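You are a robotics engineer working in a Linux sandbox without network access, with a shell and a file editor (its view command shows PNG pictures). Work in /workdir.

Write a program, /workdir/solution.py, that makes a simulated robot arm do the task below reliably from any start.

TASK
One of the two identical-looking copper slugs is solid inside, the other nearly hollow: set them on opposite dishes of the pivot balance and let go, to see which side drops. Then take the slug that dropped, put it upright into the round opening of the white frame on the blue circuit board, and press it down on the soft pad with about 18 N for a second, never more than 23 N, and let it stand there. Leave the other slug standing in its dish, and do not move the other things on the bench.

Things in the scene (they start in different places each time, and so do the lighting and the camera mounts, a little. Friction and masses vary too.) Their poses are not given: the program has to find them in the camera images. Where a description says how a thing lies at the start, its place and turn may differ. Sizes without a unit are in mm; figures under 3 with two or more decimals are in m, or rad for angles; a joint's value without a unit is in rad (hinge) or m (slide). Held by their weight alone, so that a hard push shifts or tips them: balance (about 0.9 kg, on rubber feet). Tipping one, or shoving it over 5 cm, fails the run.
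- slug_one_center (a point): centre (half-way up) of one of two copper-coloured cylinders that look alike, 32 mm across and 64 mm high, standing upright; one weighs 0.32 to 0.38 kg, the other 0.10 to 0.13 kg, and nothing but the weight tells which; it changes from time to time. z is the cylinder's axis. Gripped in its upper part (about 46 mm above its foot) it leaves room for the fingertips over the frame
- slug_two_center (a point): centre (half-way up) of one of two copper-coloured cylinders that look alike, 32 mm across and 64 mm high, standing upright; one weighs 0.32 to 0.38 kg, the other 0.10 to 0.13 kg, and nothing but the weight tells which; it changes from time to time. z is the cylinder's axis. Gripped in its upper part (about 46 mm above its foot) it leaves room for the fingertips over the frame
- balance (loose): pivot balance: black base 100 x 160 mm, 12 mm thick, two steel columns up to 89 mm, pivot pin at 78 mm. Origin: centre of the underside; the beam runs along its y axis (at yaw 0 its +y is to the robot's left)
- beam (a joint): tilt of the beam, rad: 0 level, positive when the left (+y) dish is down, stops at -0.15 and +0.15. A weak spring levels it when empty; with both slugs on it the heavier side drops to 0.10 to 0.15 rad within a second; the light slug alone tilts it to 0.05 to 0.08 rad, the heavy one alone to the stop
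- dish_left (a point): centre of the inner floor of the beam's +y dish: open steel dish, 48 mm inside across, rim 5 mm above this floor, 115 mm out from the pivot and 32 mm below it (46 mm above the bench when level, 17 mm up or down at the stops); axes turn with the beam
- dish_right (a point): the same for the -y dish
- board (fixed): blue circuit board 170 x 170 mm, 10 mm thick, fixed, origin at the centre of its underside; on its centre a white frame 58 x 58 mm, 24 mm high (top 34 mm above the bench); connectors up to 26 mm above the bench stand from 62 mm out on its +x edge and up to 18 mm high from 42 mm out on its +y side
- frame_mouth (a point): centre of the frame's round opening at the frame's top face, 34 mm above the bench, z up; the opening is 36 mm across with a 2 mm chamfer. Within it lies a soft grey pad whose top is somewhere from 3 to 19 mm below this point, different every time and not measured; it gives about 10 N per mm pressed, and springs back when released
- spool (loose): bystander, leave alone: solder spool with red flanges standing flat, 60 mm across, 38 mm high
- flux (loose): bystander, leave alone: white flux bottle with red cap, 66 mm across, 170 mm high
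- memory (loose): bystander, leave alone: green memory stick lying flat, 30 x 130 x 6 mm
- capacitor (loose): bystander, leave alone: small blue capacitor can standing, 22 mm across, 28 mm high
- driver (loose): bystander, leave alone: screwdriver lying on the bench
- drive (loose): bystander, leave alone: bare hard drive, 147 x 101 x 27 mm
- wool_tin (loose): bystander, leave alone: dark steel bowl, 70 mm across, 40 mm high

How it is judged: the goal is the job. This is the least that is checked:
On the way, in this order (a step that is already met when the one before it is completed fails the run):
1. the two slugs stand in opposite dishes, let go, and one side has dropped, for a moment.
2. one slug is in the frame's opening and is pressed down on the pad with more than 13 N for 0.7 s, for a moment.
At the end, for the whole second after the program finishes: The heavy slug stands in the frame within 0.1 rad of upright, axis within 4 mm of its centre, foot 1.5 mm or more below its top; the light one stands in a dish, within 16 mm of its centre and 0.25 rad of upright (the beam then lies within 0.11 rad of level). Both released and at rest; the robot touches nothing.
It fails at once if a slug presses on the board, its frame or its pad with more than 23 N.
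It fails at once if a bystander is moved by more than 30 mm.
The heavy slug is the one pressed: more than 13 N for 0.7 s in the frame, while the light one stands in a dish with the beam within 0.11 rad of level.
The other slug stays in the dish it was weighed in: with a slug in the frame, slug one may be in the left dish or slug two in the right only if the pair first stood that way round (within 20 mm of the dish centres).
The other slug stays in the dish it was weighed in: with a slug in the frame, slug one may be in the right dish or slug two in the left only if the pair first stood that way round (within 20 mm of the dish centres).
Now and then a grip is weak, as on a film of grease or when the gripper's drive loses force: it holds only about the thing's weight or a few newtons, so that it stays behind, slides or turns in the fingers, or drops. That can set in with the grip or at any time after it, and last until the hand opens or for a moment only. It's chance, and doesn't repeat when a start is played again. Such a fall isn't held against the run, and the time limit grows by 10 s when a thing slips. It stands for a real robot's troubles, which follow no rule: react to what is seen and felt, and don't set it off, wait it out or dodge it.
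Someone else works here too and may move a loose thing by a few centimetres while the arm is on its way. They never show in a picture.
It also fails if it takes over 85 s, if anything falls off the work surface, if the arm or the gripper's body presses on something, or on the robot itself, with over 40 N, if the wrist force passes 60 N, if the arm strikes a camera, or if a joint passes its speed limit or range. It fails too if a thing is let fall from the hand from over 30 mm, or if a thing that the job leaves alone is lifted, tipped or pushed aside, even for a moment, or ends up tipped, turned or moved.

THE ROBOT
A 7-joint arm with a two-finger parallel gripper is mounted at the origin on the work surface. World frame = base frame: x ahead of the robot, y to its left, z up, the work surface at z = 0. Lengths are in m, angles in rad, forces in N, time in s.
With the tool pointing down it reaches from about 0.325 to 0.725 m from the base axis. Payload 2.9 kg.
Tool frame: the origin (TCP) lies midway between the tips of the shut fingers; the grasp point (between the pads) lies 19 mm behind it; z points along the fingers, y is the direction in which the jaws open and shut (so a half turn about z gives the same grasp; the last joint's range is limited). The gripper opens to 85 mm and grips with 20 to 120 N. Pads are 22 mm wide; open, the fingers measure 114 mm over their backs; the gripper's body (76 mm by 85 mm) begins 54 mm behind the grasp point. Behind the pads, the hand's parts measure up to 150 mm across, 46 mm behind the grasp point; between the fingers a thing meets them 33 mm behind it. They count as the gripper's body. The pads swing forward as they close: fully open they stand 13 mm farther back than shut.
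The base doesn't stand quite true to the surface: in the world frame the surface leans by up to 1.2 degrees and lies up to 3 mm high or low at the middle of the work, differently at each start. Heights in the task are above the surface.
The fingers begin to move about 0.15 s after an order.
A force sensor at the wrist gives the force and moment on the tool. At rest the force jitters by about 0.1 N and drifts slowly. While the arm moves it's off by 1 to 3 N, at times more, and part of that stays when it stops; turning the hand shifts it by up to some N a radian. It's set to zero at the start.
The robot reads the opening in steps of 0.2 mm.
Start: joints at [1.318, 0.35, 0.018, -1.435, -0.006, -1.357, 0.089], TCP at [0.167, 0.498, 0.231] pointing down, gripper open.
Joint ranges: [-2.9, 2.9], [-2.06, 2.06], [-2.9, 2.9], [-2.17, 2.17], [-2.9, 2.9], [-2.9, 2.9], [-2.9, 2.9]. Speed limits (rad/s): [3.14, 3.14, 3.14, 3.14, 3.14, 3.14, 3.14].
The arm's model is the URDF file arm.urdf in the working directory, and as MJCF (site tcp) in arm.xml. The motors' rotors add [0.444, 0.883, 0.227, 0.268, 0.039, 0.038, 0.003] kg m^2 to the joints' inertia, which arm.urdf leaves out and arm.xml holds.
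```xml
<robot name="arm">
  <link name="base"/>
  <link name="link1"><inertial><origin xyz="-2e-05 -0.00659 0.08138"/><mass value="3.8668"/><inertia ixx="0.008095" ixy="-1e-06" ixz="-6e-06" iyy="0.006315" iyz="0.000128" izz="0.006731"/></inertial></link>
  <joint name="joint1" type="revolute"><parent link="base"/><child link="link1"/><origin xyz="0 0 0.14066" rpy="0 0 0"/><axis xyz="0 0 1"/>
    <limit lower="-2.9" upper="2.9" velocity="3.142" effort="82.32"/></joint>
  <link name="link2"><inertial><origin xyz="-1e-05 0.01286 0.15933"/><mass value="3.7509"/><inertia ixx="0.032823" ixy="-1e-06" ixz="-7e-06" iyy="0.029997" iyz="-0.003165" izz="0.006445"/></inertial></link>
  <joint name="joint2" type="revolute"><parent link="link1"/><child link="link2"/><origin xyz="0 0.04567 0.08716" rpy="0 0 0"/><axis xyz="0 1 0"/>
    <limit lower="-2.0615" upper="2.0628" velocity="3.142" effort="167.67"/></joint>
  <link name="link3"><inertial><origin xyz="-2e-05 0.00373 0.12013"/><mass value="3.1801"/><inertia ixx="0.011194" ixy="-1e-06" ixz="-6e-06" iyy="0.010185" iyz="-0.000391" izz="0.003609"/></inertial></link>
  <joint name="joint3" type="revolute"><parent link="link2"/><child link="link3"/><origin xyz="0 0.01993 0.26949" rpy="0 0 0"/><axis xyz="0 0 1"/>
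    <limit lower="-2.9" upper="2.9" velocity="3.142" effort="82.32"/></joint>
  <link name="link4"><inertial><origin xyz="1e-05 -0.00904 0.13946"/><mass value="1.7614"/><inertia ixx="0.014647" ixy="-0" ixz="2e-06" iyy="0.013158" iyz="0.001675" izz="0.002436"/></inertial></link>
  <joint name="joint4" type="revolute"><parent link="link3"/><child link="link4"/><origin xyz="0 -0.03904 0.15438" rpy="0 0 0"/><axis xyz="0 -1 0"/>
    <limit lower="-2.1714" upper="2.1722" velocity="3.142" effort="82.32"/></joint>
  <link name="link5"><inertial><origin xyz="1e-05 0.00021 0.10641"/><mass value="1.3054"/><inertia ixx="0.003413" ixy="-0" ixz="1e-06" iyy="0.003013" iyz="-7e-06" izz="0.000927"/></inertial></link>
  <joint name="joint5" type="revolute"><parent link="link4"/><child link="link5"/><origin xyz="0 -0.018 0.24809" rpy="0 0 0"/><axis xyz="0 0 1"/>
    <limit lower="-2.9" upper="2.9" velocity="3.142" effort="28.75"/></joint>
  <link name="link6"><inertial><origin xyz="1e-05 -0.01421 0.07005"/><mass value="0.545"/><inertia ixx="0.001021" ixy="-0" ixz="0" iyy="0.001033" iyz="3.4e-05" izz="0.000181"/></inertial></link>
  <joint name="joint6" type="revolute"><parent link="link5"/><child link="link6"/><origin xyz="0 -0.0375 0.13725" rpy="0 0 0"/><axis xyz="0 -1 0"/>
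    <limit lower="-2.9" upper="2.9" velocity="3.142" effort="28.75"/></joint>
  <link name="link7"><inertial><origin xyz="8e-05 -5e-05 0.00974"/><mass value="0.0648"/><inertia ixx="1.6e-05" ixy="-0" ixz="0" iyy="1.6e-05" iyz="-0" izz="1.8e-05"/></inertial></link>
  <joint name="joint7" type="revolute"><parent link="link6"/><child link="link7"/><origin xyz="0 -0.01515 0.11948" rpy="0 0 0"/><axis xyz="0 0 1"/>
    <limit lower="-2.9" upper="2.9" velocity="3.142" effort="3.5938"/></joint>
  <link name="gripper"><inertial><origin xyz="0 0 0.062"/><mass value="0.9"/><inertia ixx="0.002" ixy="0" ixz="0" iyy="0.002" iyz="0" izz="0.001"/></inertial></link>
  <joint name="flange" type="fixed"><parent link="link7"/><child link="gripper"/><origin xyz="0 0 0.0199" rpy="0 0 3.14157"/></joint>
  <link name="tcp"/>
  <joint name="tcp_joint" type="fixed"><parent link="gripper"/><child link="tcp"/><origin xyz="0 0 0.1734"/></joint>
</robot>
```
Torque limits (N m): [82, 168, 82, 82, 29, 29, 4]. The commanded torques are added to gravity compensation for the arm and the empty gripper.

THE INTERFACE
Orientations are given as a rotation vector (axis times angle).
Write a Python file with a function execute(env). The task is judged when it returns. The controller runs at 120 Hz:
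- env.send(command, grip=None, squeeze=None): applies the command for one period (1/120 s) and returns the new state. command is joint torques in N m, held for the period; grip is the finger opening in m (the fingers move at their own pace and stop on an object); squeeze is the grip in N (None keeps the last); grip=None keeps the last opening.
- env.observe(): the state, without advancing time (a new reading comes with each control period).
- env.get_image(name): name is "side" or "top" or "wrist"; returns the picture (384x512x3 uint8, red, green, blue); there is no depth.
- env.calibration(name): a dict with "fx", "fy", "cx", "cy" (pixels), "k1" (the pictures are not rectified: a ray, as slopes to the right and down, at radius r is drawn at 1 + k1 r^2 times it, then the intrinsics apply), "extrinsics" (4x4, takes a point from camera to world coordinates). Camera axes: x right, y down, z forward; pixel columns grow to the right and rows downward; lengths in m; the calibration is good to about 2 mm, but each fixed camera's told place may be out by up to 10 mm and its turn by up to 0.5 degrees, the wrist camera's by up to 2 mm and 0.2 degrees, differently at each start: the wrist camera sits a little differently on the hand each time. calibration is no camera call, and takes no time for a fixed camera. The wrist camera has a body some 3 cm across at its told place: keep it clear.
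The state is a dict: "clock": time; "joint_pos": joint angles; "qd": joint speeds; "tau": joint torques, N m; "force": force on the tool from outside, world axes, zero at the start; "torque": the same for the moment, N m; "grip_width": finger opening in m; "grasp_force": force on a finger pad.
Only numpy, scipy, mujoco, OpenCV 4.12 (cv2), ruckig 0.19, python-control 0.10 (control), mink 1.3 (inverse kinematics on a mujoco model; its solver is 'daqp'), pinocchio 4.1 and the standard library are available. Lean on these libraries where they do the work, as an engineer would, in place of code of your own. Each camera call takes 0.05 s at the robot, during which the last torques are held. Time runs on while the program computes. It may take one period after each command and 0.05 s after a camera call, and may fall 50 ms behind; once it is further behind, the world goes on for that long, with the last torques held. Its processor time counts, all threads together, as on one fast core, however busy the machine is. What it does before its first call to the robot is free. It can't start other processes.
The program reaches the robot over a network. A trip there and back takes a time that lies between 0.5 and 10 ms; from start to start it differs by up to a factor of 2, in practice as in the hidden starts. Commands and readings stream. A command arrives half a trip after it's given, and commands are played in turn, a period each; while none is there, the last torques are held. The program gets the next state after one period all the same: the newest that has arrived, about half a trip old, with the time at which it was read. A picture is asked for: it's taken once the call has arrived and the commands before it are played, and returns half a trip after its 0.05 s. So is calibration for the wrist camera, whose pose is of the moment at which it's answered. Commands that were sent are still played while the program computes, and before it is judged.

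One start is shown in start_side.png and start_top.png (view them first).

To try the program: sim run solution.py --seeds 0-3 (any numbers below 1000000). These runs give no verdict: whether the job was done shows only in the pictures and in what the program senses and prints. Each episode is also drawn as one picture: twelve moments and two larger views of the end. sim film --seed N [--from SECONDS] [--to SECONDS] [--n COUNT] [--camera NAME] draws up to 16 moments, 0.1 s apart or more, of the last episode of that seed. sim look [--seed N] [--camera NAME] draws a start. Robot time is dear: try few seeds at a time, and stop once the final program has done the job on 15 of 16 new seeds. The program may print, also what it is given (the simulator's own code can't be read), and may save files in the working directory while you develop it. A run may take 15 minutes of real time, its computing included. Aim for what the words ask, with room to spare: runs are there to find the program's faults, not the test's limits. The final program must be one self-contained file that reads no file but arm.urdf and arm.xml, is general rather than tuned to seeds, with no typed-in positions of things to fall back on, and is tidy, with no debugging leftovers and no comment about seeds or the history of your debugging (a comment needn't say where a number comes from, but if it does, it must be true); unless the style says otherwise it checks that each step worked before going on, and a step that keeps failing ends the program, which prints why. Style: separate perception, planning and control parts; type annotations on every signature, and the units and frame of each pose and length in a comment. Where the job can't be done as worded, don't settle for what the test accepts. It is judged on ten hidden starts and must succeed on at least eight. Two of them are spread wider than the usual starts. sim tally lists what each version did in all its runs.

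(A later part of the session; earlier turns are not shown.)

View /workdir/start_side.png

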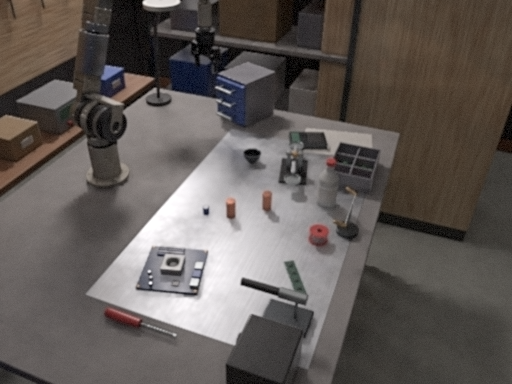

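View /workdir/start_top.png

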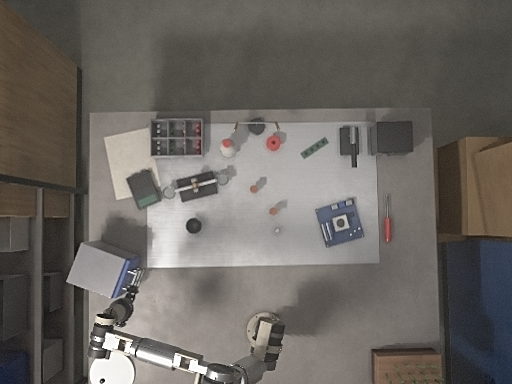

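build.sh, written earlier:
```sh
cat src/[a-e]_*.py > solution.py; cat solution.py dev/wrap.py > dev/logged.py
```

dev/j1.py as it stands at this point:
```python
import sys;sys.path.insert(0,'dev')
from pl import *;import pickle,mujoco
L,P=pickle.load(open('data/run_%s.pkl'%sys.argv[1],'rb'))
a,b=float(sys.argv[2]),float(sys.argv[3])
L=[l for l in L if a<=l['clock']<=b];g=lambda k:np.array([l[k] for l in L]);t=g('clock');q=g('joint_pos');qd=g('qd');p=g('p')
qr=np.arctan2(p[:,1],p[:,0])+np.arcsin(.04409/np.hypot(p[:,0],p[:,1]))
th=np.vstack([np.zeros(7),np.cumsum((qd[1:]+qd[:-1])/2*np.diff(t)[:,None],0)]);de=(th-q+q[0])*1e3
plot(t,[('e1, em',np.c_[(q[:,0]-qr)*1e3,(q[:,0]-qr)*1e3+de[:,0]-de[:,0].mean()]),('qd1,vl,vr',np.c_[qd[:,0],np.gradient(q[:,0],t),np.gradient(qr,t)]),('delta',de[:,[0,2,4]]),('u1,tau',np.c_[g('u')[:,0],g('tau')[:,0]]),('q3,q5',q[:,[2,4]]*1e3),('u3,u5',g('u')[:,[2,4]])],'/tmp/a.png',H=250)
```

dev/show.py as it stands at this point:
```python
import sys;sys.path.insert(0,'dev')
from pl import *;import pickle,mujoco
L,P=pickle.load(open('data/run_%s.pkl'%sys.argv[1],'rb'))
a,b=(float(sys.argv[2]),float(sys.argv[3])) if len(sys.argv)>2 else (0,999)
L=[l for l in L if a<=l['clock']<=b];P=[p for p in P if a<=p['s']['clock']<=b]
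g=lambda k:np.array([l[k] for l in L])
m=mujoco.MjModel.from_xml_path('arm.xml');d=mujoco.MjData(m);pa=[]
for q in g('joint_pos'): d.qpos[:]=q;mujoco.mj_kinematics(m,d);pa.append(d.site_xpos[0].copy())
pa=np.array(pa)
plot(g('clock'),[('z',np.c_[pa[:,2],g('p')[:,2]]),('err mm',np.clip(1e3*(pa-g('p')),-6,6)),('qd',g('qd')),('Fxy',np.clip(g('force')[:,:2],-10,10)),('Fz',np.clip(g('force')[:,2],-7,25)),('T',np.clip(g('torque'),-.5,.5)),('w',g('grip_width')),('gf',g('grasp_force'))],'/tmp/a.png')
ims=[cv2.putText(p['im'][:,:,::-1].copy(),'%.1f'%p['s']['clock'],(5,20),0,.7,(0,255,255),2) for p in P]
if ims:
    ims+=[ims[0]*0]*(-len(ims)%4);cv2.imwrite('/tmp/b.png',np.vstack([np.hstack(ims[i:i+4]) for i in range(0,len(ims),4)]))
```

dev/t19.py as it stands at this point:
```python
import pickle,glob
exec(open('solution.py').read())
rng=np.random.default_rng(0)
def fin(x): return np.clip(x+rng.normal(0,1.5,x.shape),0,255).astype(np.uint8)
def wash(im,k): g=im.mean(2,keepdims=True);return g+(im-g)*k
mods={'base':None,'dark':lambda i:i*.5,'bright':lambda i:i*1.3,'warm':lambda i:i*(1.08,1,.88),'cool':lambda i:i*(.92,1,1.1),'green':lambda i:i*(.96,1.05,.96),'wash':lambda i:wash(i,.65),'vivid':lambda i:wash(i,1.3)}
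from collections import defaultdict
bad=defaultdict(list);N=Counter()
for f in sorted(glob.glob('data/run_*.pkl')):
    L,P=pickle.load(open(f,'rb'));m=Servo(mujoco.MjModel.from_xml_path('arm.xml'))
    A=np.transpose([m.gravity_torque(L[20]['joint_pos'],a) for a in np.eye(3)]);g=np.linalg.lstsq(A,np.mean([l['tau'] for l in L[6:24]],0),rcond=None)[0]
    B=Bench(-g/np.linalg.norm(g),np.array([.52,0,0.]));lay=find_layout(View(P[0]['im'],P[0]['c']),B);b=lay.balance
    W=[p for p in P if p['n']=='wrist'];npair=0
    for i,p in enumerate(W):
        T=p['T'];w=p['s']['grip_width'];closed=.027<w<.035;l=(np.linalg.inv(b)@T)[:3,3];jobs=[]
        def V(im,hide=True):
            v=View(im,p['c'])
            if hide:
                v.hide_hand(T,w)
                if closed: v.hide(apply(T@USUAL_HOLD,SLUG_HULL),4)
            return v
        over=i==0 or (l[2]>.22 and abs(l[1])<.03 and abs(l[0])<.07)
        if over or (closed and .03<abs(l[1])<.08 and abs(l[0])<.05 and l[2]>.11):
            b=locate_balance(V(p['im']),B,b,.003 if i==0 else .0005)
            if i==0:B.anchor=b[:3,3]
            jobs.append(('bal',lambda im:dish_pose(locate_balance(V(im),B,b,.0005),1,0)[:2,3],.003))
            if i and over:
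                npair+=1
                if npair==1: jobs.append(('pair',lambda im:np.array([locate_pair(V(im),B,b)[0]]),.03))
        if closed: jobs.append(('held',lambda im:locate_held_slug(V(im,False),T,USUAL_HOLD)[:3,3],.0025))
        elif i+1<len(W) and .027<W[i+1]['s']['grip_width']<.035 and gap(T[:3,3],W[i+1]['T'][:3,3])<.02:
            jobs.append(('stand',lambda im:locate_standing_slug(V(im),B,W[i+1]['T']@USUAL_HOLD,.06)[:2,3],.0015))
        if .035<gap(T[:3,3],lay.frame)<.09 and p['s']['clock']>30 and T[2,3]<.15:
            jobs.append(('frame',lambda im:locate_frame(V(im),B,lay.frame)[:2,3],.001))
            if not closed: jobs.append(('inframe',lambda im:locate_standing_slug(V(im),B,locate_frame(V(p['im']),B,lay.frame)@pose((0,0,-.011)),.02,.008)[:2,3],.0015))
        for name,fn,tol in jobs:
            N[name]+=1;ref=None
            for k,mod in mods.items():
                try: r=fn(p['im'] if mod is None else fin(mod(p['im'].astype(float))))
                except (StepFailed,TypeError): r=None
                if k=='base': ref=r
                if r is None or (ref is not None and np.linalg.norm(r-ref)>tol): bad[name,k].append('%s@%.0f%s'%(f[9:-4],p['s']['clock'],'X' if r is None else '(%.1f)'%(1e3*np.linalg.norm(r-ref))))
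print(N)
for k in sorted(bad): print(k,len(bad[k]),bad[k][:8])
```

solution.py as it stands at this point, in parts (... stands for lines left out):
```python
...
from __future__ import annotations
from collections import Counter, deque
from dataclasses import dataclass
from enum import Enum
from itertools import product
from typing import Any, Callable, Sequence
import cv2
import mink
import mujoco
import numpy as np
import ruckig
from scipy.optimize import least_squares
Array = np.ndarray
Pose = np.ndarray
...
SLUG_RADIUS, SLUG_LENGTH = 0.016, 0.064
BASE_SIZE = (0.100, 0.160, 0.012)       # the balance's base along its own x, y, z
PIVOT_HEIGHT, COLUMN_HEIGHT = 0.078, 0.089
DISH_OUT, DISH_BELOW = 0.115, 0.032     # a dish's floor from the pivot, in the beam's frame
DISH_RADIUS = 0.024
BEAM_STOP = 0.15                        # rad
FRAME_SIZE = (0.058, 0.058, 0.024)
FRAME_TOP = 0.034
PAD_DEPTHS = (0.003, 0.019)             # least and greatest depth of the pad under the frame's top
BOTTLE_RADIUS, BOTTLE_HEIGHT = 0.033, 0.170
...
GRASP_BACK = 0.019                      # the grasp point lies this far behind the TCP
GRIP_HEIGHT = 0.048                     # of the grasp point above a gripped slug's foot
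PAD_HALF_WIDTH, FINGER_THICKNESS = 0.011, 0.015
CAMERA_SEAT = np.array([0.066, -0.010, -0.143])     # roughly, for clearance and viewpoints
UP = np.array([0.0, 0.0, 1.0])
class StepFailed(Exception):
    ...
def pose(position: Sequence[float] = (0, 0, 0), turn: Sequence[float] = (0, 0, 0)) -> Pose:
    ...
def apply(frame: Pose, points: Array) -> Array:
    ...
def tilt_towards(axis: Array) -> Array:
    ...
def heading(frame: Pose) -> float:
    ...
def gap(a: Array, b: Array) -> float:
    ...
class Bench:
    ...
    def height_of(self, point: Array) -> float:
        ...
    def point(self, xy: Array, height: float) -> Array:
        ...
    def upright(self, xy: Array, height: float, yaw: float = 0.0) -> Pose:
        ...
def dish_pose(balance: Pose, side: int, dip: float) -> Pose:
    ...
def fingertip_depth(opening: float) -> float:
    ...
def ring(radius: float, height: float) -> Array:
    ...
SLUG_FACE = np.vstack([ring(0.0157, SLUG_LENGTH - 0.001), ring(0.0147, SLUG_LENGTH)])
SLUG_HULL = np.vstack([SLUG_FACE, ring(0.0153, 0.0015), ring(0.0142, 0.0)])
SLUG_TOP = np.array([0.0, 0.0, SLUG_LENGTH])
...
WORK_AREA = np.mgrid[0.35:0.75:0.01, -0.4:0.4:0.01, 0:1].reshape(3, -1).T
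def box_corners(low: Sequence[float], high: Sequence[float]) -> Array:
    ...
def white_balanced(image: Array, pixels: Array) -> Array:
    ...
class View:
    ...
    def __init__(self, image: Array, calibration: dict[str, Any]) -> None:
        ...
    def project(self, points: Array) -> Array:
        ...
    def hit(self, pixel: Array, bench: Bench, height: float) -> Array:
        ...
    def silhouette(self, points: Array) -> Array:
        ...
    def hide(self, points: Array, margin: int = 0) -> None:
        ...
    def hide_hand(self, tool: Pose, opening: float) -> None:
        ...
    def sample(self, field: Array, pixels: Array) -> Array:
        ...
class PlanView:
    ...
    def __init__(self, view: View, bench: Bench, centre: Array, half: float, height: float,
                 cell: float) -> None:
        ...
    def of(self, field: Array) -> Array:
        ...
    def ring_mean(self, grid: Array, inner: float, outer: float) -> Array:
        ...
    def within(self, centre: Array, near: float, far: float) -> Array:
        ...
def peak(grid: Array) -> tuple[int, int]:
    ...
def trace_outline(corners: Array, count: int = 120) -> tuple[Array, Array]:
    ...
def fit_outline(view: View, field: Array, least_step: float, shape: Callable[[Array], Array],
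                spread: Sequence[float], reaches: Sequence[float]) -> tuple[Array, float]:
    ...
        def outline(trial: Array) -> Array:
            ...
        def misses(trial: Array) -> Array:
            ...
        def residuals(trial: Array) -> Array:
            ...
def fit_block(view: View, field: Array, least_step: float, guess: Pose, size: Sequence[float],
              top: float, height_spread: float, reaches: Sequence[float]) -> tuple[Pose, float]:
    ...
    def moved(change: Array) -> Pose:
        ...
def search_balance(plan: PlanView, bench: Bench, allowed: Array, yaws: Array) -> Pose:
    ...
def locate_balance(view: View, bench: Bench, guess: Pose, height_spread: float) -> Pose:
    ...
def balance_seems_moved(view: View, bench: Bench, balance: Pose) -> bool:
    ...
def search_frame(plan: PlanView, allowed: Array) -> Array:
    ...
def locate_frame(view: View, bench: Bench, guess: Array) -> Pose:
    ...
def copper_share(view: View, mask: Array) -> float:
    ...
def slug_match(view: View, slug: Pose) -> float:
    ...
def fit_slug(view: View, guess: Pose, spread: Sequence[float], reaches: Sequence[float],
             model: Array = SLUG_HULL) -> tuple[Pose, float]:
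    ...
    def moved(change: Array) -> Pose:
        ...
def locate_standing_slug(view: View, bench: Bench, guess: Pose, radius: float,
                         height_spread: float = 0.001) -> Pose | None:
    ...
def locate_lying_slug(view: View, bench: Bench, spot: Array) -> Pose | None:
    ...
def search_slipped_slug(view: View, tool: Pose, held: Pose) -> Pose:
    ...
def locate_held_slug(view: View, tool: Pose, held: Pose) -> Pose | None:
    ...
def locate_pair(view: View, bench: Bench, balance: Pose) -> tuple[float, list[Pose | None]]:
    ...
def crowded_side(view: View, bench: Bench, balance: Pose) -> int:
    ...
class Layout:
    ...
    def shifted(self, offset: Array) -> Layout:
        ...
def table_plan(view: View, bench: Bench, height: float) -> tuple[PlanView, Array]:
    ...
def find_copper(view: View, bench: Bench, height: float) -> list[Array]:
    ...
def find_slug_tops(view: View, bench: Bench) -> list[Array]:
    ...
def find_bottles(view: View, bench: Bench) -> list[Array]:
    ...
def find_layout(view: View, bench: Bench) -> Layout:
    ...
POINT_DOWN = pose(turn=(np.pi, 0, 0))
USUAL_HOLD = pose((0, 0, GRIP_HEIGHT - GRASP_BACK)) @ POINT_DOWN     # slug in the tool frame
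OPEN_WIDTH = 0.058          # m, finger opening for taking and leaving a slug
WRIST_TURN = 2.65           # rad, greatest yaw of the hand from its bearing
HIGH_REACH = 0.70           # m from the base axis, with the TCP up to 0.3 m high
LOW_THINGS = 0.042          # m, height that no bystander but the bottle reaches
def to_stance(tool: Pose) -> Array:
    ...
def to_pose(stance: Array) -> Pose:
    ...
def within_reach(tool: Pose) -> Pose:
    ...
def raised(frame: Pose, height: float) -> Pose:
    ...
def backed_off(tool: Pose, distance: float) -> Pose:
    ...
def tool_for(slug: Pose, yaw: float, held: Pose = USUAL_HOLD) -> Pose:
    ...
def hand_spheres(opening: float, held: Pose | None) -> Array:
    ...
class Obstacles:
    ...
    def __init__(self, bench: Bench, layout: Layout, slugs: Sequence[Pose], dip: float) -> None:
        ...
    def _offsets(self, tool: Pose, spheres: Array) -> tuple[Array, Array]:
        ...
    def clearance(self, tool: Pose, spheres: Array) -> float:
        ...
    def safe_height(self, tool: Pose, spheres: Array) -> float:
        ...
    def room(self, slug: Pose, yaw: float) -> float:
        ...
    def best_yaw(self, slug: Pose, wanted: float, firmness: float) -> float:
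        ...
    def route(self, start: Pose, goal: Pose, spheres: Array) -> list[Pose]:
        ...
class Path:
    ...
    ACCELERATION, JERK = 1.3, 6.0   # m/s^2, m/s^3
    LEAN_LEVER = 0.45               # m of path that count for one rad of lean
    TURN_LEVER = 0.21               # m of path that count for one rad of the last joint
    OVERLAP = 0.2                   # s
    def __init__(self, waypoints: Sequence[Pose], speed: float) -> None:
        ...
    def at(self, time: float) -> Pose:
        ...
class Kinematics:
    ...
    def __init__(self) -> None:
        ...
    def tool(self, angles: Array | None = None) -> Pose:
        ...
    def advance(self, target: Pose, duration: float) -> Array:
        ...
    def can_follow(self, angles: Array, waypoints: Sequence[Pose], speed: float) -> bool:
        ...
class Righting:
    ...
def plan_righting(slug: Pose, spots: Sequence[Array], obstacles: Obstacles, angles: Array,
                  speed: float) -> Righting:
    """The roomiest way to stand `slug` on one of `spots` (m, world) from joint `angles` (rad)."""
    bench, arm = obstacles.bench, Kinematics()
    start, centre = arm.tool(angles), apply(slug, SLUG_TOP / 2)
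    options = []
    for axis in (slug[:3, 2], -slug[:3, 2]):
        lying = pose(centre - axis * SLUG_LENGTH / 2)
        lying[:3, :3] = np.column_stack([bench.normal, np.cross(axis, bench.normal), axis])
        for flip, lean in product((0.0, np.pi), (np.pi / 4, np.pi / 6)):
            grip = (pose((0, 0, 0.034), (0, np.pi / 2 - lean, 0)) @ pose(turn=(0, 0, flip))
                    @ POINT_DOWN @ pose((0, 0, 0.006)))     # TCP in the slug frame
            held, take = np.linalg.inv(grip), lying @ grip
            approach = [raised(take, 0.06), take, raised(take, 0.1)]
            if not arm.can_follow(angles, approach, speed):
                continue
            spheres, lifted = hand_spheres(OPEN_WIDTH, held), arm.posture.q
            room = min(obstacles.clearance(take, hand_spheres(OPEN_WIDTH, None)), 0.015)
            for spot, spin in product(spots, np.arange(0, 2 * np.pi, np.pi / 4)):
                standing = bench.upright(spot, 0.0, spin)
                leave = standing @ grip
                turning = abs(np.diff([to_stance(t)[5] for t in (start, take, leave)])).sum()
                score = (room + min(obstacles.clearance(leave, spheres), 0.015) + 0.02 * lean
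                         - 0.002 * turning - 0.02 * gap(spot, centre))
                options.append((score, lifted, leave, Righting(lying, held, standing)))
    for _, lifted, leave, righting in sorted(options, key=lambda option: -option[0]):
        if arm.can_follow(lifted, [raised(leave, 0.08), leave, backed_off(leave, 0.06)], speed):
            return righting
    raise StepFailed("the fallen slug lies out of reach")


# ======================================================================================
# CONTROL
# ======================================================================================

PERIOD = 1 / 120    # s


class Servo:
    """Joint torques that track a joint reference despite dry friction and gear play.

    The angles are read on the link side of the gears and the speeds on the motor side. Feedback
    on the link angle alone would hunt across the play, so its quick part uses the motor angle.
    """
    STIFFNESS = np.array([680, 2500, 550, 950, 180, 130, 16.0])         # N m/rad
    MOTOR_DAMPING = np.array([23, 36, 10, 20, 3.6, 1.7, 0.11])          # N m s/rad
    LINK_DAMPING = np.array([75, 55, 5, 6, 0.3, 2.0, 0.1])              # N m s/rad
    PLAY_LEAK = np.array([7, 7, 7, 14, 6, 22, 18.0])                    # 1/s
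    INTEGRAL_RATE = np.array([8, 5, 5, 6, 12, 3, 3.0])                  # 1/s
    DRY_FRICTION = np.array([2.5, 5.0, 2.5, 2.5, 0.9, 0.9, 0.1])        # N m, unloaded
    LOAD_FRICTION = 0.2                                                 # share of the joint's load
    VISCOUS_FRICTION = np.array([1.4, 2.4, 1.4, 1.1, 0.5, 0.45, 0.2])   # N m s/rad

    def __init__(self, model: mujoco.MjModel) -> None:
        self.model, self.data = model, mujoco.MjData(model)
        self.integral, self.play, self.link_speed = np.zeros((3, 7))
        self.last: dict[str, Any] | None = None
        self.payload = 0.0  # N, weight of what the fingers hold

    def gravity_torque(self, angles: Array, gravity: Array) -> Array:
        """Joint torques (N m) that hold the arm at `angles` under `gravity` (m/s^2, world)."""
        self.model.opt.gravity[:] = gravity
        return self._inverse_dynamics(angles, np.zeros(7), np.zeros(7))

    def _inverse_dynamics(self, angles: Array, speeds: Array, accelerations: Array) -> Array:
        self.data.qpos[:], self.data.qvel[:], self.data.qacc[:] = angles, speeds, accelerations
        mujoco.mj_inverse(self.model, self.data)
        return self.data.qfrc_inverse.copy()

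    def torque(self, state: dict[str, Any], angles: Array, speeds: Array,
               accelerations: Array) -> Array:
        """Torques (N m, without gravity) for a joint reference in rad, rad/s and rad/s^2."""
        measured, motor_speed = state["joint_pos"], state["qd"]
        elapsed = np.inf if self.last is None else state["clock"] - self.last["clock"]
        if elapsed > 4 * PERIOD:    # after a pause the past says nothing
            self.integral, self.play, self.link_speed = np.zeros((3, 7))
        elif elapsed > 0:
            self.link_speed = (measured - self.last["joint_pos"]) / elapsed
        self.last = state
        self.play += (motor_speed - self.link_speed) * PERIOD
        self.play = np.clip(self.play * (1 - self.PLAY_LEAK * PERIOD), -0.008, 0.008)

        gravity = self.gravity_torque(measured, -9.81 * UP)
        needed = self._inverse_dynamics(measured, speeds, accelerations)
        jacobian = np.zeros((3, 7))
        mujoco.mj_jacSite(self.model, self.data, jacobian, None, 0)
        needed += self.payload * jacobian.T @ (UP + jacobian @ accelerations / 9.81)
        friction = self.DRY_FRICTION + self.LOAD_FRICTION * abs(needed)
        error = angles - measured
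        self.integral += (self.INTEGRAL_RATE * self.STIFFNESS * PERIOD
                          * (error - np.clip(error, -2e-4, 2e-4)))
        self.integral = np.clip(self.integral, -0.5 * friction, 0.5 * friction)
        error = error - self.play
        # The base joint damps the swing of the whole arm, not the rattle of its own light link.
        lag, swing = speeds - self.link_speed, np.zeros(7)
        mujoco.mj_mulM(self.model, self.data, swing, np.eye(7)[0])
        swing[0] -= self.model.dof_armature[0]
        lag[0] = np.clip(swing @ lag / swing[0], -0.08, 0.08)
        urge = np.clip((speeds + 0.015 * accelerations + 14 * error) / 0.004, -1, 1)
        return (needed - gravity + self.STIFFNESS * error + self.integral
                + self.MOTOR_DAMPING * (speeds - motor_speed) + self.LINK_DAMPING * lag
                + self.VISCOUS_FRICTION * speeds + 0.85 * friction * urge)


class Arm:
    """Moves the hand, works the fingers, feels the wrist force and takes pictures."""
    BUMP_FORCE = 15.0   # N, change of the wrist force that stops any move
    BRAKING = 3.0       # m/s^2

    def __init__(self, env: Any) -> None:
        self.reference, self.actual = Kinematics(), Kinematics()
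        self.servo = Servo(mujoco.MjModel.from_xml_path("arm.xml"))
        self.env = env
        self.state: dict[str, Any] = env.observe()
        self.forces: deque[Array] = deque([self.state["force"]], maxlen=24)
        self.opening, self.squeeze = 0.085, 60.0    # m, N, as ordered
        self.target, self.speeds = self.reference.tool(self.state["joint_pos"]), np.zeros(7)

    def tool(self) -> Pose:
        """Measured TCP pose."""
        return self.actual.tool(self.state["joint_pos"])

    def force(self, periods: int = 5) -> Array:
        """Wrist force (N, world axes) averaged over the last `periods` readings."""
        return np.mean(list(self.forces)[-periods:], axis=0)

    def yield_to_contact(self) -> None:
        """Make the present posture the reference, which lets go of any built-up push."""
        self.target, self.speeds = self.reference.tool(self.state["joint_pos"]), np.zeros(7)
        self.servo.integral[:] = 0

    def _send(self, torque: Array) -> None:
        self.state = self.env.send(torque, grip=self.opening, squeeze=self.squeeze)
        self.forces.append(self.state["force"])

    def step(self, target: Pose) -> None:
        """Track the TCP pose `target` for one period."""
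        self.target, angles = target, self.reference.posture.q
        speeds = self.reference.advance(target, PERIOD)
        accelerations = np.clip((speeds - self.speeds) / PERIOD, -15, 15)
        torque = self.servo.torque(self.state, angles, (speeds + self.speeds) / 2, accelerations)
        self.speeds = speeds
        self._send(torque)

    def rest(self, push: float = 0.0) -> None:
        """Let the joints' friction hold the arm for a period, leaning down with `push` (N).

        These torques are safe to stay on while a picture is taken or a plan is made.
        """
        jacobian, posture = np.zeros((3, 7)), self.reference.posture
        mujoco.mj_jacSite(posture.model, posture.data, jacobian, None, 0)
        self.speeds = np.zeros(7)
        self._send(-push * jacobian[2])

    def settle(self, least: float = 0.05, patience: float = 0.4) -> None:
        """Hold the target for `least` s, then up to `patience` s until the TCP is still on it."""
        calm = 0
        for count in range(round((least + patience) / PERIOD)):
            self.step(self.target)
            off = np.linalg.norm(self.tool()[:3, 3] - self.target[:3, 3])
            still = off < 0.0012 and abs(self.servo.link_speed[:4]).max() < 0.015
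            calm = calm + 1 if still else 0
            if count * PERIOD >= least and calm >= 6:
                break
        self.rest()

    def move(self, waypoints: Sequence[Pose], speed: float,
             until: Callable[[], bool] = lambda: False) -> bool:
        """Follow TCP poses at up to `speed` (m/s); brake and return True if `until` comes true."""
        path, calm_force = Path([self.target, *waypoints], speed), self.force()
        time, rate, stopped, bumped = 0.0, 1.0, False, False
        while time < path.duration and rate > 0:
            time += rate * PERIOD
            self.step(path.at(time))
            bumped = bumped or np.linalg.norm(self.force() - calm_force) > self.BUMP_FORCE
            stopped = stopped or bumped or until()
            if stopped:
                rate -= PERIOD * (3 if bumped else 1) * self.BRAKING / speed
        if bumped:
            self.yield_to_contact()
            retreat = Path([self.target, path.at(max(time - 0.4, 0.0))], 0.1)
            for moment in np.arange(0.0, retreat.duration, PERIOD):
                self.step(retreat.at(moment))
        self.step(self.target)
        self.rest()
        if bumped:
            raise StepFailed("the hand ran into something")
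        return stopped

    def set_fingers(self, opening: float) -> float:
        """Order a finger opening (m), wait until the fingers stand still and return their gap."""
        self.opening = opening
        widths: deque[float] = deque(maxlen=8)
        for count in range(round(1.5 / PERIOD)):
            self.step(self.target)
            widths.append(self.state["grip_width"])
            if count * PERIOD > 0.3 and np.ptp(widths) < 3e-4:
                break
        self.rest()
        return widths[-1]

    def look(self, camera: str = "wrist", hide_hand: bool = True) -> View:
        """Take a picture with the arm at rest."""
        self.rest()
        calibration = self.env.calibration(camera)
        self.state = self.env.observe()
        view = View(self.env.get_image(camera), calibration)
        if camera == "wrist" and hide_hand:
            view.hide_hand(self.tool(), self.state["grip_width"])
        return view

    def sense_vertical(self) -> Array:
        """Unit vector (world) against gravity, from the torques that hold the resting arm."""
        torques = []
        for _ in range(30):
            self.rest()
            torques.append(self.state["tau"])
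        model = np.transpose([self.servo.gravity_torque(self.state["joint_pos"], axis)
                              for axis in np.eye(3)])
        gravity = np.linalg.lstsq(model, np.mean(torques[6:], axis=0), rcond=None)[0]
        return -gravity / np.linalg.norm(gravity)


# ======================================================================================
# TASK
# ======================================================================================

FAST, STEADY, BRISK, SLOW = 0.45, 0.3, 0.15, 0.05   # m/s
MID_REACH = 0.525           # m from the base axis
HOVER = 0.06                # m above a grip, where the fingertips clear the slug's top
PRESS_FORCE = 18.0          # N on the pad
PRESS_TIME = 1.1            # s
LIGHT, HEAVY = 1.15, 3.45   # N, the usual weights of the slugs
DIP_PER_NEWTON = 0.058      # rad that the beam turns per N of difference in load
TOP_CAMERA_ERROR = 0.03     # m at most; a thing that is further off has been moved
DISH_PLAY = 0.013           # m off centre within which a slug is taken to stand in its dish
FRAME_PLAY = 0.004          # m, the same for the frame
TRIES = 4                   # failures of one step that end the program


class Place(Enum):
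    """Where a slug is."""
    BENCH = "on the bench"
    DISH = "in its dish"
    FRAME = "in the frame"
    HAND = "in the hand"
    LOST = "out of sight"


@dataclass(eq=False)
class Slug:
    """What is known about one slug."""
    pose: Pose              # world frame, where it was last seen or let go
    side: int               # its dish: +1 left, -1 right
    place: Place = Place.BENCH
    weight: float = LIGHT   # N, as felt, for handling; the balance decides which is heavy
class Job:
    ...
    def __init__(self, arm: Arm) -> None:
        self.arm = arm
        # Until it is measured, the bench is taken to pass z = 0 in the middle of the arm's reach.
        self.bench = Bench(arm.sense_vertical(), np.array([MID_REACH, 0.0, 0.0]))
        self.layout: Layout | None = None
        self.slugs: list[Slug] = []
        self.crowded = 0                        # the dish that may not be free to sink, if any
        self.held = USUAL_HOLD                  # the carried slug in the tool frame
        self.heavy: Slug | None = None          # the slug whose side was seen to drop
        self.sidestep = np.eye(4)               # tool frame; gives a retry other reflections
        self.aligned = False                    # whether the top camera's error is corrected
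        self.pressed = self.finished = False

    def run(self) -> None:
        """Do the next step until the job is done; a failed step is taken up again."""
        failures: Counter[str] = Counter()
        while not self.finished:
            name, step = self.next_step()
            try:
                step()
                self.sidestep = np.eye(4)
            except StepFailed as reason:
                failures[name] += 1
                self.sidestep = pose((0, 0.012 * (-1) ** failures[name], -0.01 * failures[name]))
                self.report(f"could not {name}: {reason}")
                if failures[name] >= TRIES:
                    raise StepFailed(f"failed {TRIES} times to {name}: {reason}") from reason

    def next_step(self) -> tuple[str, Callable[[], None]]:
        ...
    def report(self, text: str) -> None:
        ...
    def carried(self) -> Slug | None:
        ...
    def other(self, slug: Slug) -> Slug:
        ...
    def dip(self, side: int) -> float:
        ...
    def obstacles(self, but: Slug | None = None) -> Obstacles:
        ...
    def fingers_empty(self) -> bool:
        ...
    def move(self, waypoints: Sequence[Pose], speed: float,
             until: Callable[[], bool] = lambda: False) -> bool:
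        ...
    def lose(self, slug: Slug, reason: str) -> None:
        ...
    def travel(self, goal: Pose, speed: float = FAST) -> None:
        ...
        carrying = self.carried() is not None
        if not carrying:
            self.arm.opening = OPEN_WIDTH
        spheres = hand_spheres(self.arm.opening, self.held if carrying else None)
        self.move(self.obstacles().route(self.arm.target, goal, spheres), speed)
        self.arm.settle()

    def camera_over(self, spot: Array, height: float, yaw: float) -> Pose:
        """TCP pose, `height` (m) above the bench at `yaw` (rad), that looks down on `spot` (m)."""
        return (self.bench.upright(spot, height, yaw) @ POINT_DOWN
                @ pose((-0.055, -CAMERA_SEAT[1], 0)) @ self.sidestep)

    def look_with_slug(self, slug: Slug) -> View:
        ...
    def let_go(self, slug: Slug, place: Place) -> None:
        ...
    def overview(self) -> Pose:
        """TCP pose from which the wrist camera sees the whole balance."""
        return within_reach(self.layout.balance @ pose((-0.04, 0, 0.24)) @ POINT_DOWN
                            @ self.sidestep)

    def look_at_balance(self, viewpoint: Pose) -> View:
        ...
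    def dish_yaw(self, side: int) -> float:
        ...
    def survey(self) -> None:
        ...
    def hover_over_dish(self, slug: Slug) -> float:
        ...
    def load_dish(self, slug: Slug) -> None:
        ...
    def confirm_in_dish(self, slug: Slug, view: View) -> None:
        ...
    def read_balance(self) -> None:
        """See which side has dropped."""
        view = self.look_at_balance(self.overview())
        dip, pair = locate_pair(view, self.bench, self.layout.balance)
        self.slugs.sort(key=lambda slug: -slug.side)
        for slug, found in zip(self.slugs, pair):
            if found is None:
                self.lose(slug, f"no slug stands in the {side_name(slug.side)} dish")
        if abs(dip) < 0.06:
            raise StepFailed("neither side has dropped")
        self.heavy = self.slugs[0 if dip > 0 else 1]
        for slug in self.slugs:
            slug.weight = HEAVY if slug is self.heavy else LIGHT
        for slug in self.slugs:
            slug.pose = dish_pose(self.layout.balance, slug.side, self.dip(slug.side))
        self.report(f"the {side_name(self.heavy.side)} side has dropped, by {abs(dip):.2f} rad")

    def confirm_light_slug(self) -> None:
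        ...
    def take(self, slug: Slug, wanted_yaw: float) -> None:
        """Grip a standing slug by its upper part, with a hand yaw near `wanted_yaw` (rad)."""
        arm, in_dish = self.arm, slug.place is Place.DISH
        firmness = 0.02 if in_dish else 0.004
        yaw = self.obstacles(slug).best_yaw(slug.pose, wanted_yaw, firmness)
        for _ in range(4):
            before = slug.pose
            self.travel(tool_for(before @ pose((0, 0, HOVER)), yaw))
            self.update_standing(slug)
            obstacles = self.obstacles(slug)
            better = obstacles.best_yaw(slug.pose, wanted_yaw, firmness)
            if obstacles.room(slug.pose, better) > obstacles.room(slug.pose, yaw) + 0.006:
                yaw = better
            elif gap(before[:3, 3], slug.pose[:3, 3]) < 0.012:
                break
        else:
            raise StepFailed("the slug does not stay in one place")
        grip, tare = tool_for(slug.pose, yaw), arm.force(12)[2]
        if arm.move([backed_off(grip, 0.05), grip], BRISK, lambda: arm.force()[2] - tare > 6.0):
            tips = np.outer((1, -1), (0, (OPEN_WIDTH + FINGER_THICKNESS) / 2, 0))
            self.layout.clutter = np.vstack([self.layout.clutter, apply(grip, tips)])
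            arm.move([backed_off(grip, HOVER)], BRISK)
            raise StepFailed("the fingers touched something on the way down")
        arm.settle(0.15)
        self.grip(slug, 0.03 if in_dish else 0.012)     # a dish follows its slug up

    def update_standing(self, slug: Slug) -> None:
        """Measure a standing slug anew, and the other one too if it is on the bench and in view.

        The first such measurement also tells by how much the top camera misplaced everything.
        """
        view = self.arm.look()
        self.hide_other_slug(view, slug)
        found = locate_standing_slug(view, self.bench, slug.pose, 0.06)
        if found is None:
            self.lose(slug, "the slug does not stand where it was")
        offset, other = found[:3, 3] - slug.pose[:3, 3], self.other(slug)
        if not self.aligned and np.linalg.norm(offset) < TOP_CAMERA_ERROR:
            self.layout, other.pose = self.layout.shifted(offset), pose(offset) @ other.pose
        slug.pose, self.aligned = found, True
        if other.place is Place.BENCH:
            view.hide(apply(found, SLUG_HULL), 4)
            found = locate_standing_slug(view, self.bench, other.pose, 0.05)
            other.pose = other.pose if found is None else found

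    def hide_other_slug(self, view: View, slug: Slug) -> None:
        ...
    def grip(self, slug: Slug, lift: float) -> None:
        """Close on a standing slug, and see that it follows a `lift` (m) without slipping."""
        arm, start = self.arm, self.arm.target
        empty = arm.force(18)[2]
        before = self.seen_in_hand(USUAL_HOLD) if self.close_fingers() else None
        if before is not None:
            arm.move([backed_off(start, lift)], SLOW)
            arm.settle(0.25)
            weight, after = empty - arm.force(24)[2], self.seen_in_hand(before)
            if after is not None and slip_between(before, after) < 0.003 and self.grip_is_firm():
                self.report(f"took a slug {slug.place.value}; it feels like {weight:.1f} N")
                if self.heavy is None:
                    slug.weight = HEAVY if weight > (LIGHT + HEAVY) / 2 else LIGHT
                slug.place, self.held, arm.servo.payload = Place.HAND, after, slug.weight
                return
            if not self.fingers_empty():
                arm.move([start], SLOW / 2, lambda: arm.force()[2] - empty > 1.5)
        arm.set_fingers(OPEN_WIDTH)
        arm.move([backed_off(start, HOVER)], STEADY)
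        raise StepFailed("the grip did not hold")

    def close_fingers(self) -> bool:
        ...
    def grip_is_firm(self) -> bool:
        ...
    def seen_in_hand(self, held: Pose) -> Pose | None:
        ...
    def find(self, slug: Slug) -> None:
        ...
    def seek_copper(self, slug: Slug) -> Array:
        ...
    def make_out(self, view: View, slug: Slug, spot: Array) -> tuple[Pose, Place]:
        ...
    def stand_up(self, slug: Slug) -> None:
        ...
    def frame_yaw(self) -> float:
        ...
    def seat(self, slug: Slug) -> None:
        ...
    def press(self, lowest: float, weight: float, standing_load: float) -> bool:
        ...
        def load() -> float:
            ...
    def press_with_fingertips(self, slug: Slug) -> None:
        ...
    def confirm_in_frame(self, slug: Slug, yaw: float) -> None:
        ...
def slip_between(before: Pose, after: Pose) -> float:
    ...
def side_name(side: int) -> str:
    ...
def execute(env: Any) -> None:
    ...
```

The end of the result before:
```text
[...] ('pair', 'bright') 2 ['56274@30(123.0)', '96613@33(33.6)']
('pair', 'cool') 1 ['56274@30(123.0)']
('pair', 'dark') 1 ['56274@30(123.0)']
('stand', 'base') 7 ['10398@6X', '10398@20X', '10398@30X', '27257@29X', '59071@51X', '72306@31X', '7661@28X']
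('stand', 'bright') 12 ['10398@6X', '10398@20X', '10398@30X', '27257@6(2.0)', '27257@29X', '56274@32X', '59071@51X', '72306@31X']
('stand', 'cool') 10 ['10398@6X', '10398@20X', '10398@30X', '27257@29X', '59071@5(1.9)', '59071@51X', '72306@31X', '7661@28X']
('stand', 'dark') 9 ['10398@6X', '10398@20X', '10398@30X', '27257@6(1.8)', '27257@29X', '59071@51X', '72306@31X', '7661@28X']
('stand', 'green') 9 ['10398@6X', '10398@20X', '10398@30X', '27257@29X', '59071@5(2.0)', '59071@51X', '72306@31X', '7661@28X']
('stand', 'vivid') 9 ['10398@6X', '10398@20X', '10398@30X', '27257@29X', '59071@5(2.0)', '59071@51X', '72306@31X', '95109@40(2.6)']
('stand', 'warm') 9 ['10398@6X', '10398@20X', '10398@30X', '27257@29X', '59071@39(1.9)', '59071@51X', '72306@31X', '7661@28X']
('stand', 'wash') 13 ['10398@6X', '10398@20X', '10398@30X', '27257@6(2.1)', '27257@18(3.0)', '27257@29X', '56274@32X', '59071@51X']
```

```bash
cd /workdir && cat > dev/t20.py <<'E'
import pickle,glob
exec(open('solution.py').read())
out=[]
for k,t in (('10398',6),('10398',20),('27257',29),('59071',51),('72306',31),('7661',28),('56274',10),('56274',30),('56274',32),('56274',34),('93830',12),('96613',33)):
    L,P=pickle.load(open('data/run_%s.pkl'%k,'rb'));p=min(P,key=lambda p:abs(p['s']['clock']-t)+(k!='56274' and k!='93830')*(p['s']['grip_width']<.04))
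    v=View(p['im'],p['c']);im=p['im'][...,::-1].copy();e=cv2.morphologyEx(v.copper,cv2.MORPH_GRADIENT,np.ones((2,2),np.uint8));im[e>0]=(0,255,0)
    cv2.putText(im,'%s %.1f w%.3f'%(k,p['s']['clock'],p['s']['grip_width']),(5,20),0,.7,(0,255,255),2);out.append(im)
cv2.imwrite('/tmp/b.png',np.vstack([np.hstack(out[i:i+4]) for i in (0,4,8)]))
E
python dev/t20.py
```

View /tmp/b.png

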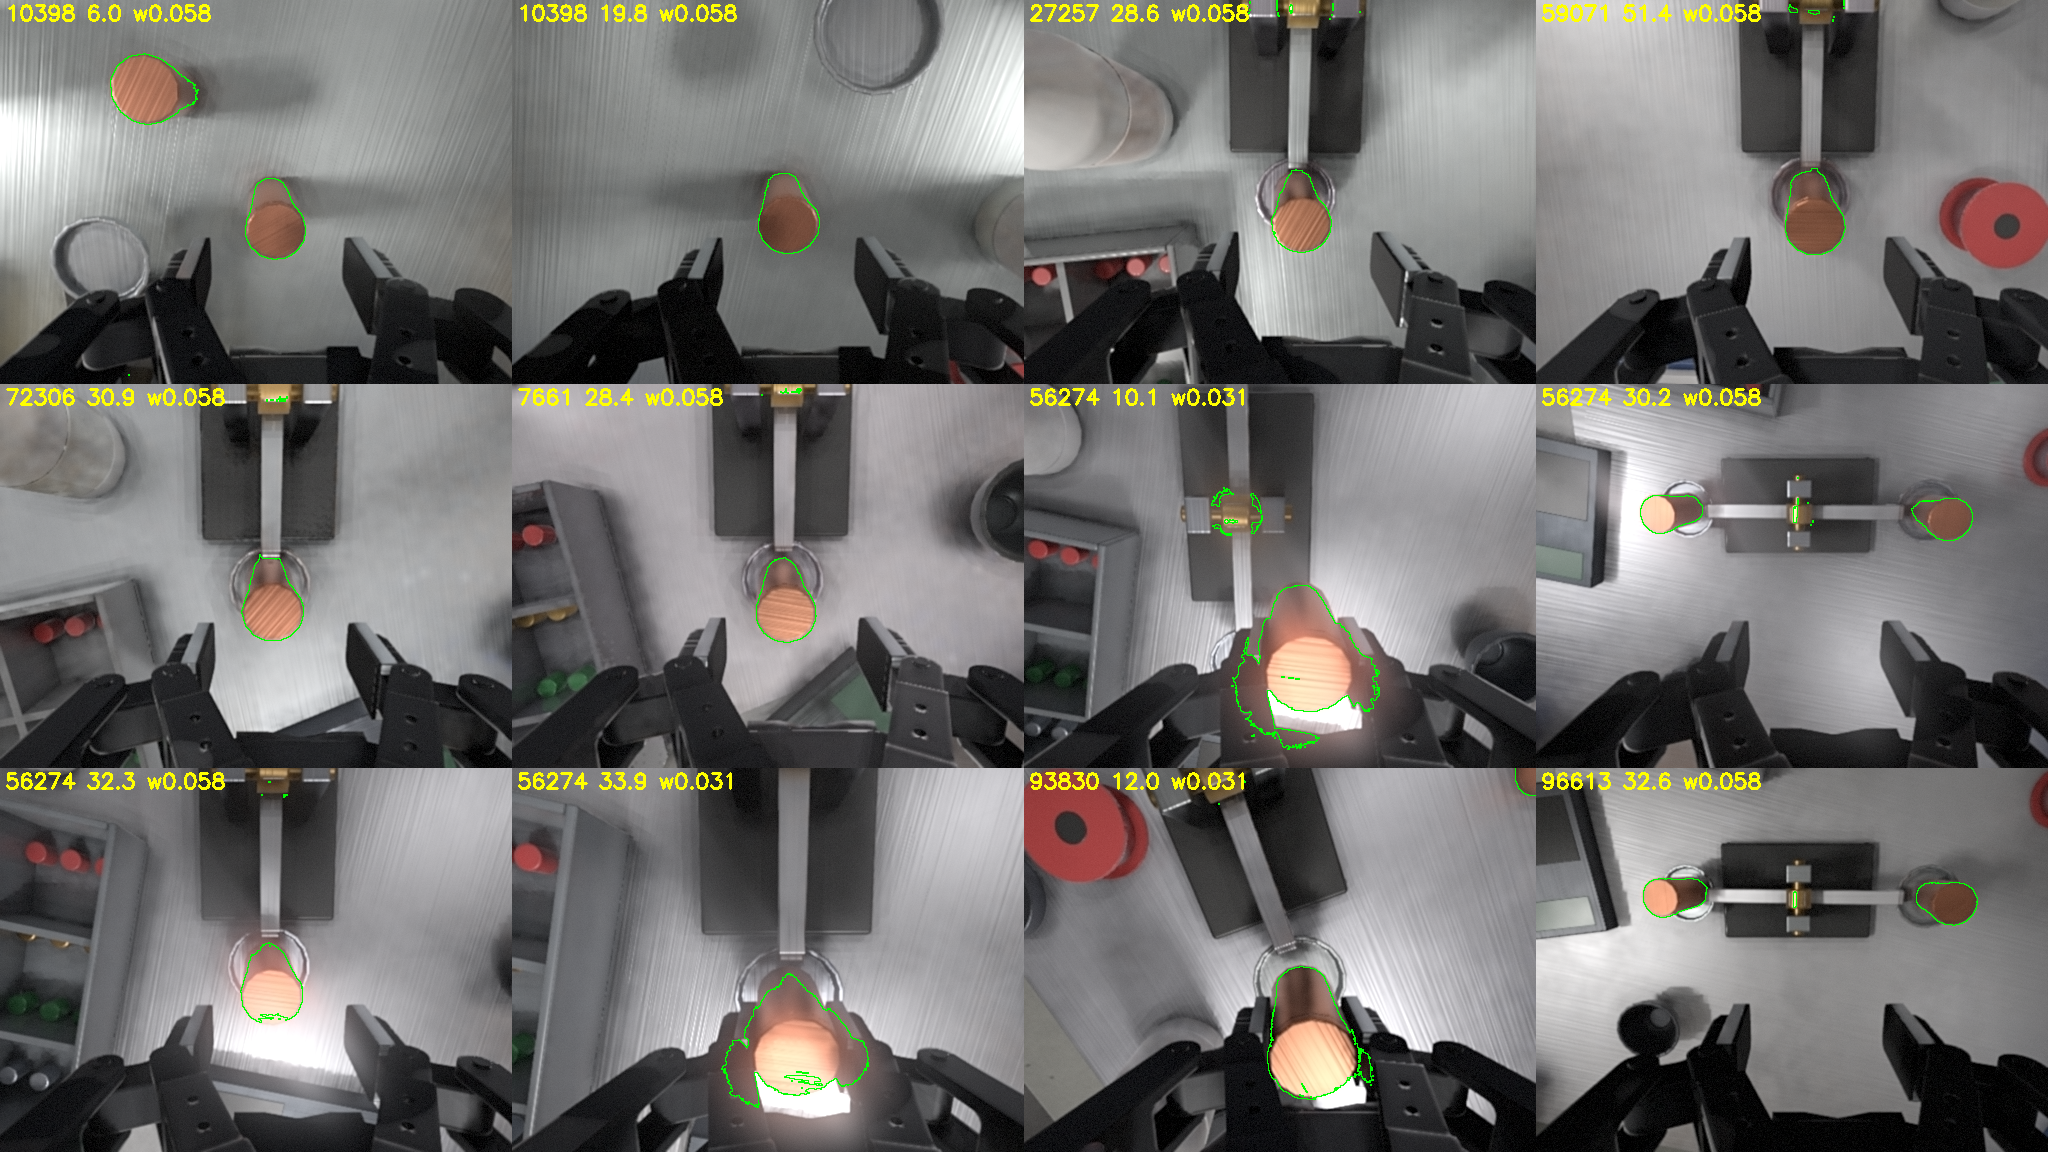

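```bash
cd /workdir && python - <<'E'
def edit(f,pairs):
    s=open(f).read()
    for a,b in pairs:
        assert s.count(a)==1,(f,s.count(a),a)
        s=s.replace(a,b)
    open(f,'w').write(s)
edit('src/e_task.py',[
("        self.sidestep = np.eye(4)               # tool frame; gives a retry other reflections\n","        self.retries = 0                        # earlier failures of the step under way\n"),
('''            try:
                step()
                self.sidestep = np.eye(4)
''','''            self.retries = failures[name]
            try:
                step()
'''),
('''                self.sidestep = pose((0, 0.012 * (-1) ** failures[name], -0.01 * failures[name]))
''',''),
('''    def camera_over(self''','''    def sidestep(self, size: float) -> Pose:
        """Shift (tool frame) of a viewpoint by `size` (m), so that a retry meets other glare."""
        return pose((0, size * np.sign(self.retries) * (-1) ** self.retries, -0.01 * self.retries))

    def camera_over(self'''),
("-CAMERA_SEAT[1], 0)) @ self.sidestep)","-CAMERA_SEAT[1], 0)) @ self.sidestep(0.012))"),
("                            @ self.sidestep)","                            @ self.sidestep(0.05))"),
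('''    weight: float = LIGHT ''','''    dazzling: bool = False  # it was not made out from the usual side
    weight: float = LIGHT '''),
('''        firmness = 0.02 if in_dish else 0.004
''','''        firmness = 0.02 if in_dish else 0.004   # m of room per rad
        if slug.dazzling:
            wanted_yaw -= np.copysign(np.pi, wanted_yaw)
'''),
('''        if found is None:
            self.lose(slug, "the slug does not stand where it was")''','''        if found is None:
            slug.dazzling = not slug.dazzling
            self.lose(slug, "the slug does not stand where it was")'''),
('''        before = self.seen_in_hand(USUAL_HOLD) if self.close_fingers() else None
        if before is not None:
            arm.move([backed_off(start, lift)], SLOW)
            arm.settle(0.25)
            weight, after = empty - arm.force(24)[2], self.seen_in_hand(before)
            if after is not None and slip_between(before, after) < 0.003 and self.grip_is_firm():
''','''        if self.close_fingers():
            before = self.seen_in_hand(USUAL_HOLD)
            arm.move([backed_off(start, lift)], SLOW)
            arm.settle(0.25)
            weight = empty - arm.force(24)[2]
            if before is None:      # glare on the slug: go by its weight
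                after, followed = USUAL_HOLD, weight > LIGHT / 2
            else:
                after = self.seen_in_hand(before)
                followed = after is not None and slip_between(before, after) < 0.003
            if followed and self.grip_is_firm():
'''),
])
s=open('dev/t19.py').read().replace("W[i+1]['T']@USUAL_HOLD,.06","T@pose((0,0,HOVER))@USUAL_HOLD,.06");open('dev/t19.py','w').write(s)
E
sh build.sh; awk 'length>100{print FILENAME": "FNR": "length}' solution.py; python dev/t19.py | grep -v held; sim run dev/logged.py --seeds 2000,417,428,458
```

```text
('bal', 'bright') 1 ['87607@32(3.5)']
('bal', 'wash') 1 ['56274@24(3.0)']
('pair', 'bright') 2 ['56274@30(123.0)', '96613@33(33.6)']
('pair', 'cool') 1 ['56274@30(123.0)']
('pair', 'dark') 1 ['56274@30(123.0)']
('stand', 'bright') 1 ['56274@32X']
('stand', 'cool') 1 ['56274@32X']
('stand', 'wash') 1 ['56274@32X']
seed 2000: ran (50.67 s, 0.91 s of it while the program computed)
  peaks (forces smoothed over 0.04 s; joint_speed as a share of its limit): {'wrist_N': 14.94, 'joint_speed': 0.71}; upsets: ['balance was moved 18 mm at 3.0 s']
  printed:
      8.5 s  took a slug on the bench; it feels like 3.8 N
     16.0 s  a slug stands in the left dish, 0 mm off centre
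     21.5 s  took a slug on the bench; it feels like 1.4 N
     28.0 s  a slug stands in the right dish, 2 mm off centre
     30.0 s  the left side has dropped, by 0.15 rad
     35.0 s  took a slug in its dish; it feels like 3.9 N
     44.6 s  pressed with 17.5 to 18.0 N for 1.1 s
     46.9 s  the slug stands in the frame, 0.5 mm off centre
     49.2 s  a slug stands in the right dish, 2 mm off centre
     49.2 s  done
    log 2863
seed 417: ran (50.3 s, 1.07 s of it while the program computed)
  peaks (forces smoothed over 0.04 s; joint_speed as a share of its limit): {'wrist_N': 14.9, 'joint_speed': 0.72}
  printed:
      8.5 s  took a slug on the bench; it feels like 3.6 N
     15.8 s  a slug stands in the left dish, 1 mm off centre
     21.4 s  took a slug on the bench; it feels like 1.3 N
     27.6 s  a slug stands in the right dish, 2 mm off centre
     29.6 s  the left side has dropped, by 0.15 rad
     34.6 s  took a slug in its dish; it feels like 3.8 N
     44.8 s  pressed with 17.5 to 18.0 N for 1.1 s
     46.7 s  the slug stands in the frame, 0.8 mm off centre
     48.8 s  a slug stands in the right dish, 2 mm off centre
     48.8 s  done
    log 54898
seed 428: ran (50.57 s, 1.12 s of it while the program computed)
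  peaks (forces smoothed over 0.04 s; joint_speed as a share of its limit): {'wrist_N': 14.94, 'joint_speed': 0.69}
  printed:
      8.9 s  took a slug on the bench; it feels like 3.8 N
     16.0 s  a slug stands in the left dish, 1 mm off centre
     21.8 s  took a slug on the bench; it feels like 1.3 N
     28.3 s  a slug stands in the right dish, 1 mm off centre
     30.3 s  the left side has dropped, by 0.13 rad
     35.1 s  took a slug in its dish; it feels like 3.3 N
     44.4 s  pressed with 17.6 to 18.1 N for 1.1 s
     46.7 s  the slug stands in the frame, 0.2 mm off centre
     49.0 s  a slug stands in the right dish, 3 mm off centre
     49.0 s  done
    log 75394
seed 458: ran (49.86 s, 1.23 s of it while the program computed)
  peaks (forces smoothed over 0.04 s; joint_speed as a share of its limit): {'wrist_N': 15.38, 'joint_speed': 0.68}; upsets: ['balance was moved 18 mm at 2.5 s']
  printed:
      7.8 s  took a slug on the bench; it feels like 3.3 N
     15.7 s  a slug stands in the left dish, 0 mm off centre
     21.3 s  took a slug on the bench; it feels like 1.3 N
     28.3 s  a slug stands in the right dish, 1 mm off centre
     30.4 s  the left side has dropped, by 0.15 rad
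     35.4 s  took a slug in its dish; it feels like 4.1 N
     44.0 s  pressed with 17.5 to 18.4 N for 1.1 s
     46.1 s  the slug stands in the frame, 0.5 mm off centre
     48.3 s  a slug stands in the right dish, 1 mm off centre
     48.3 s  done
    log 33712
seed 417 drawn, picture: /workdir/pics/film_29_417.png
seed 428 drawn, picture: /workdir/pics/film_29_428.png
seed 458 drawn, picture: /workdir/pics/film_29_458.png
seed 2000 drawn, picture: /workdir/pics/film_29_2000.png
4 run
```

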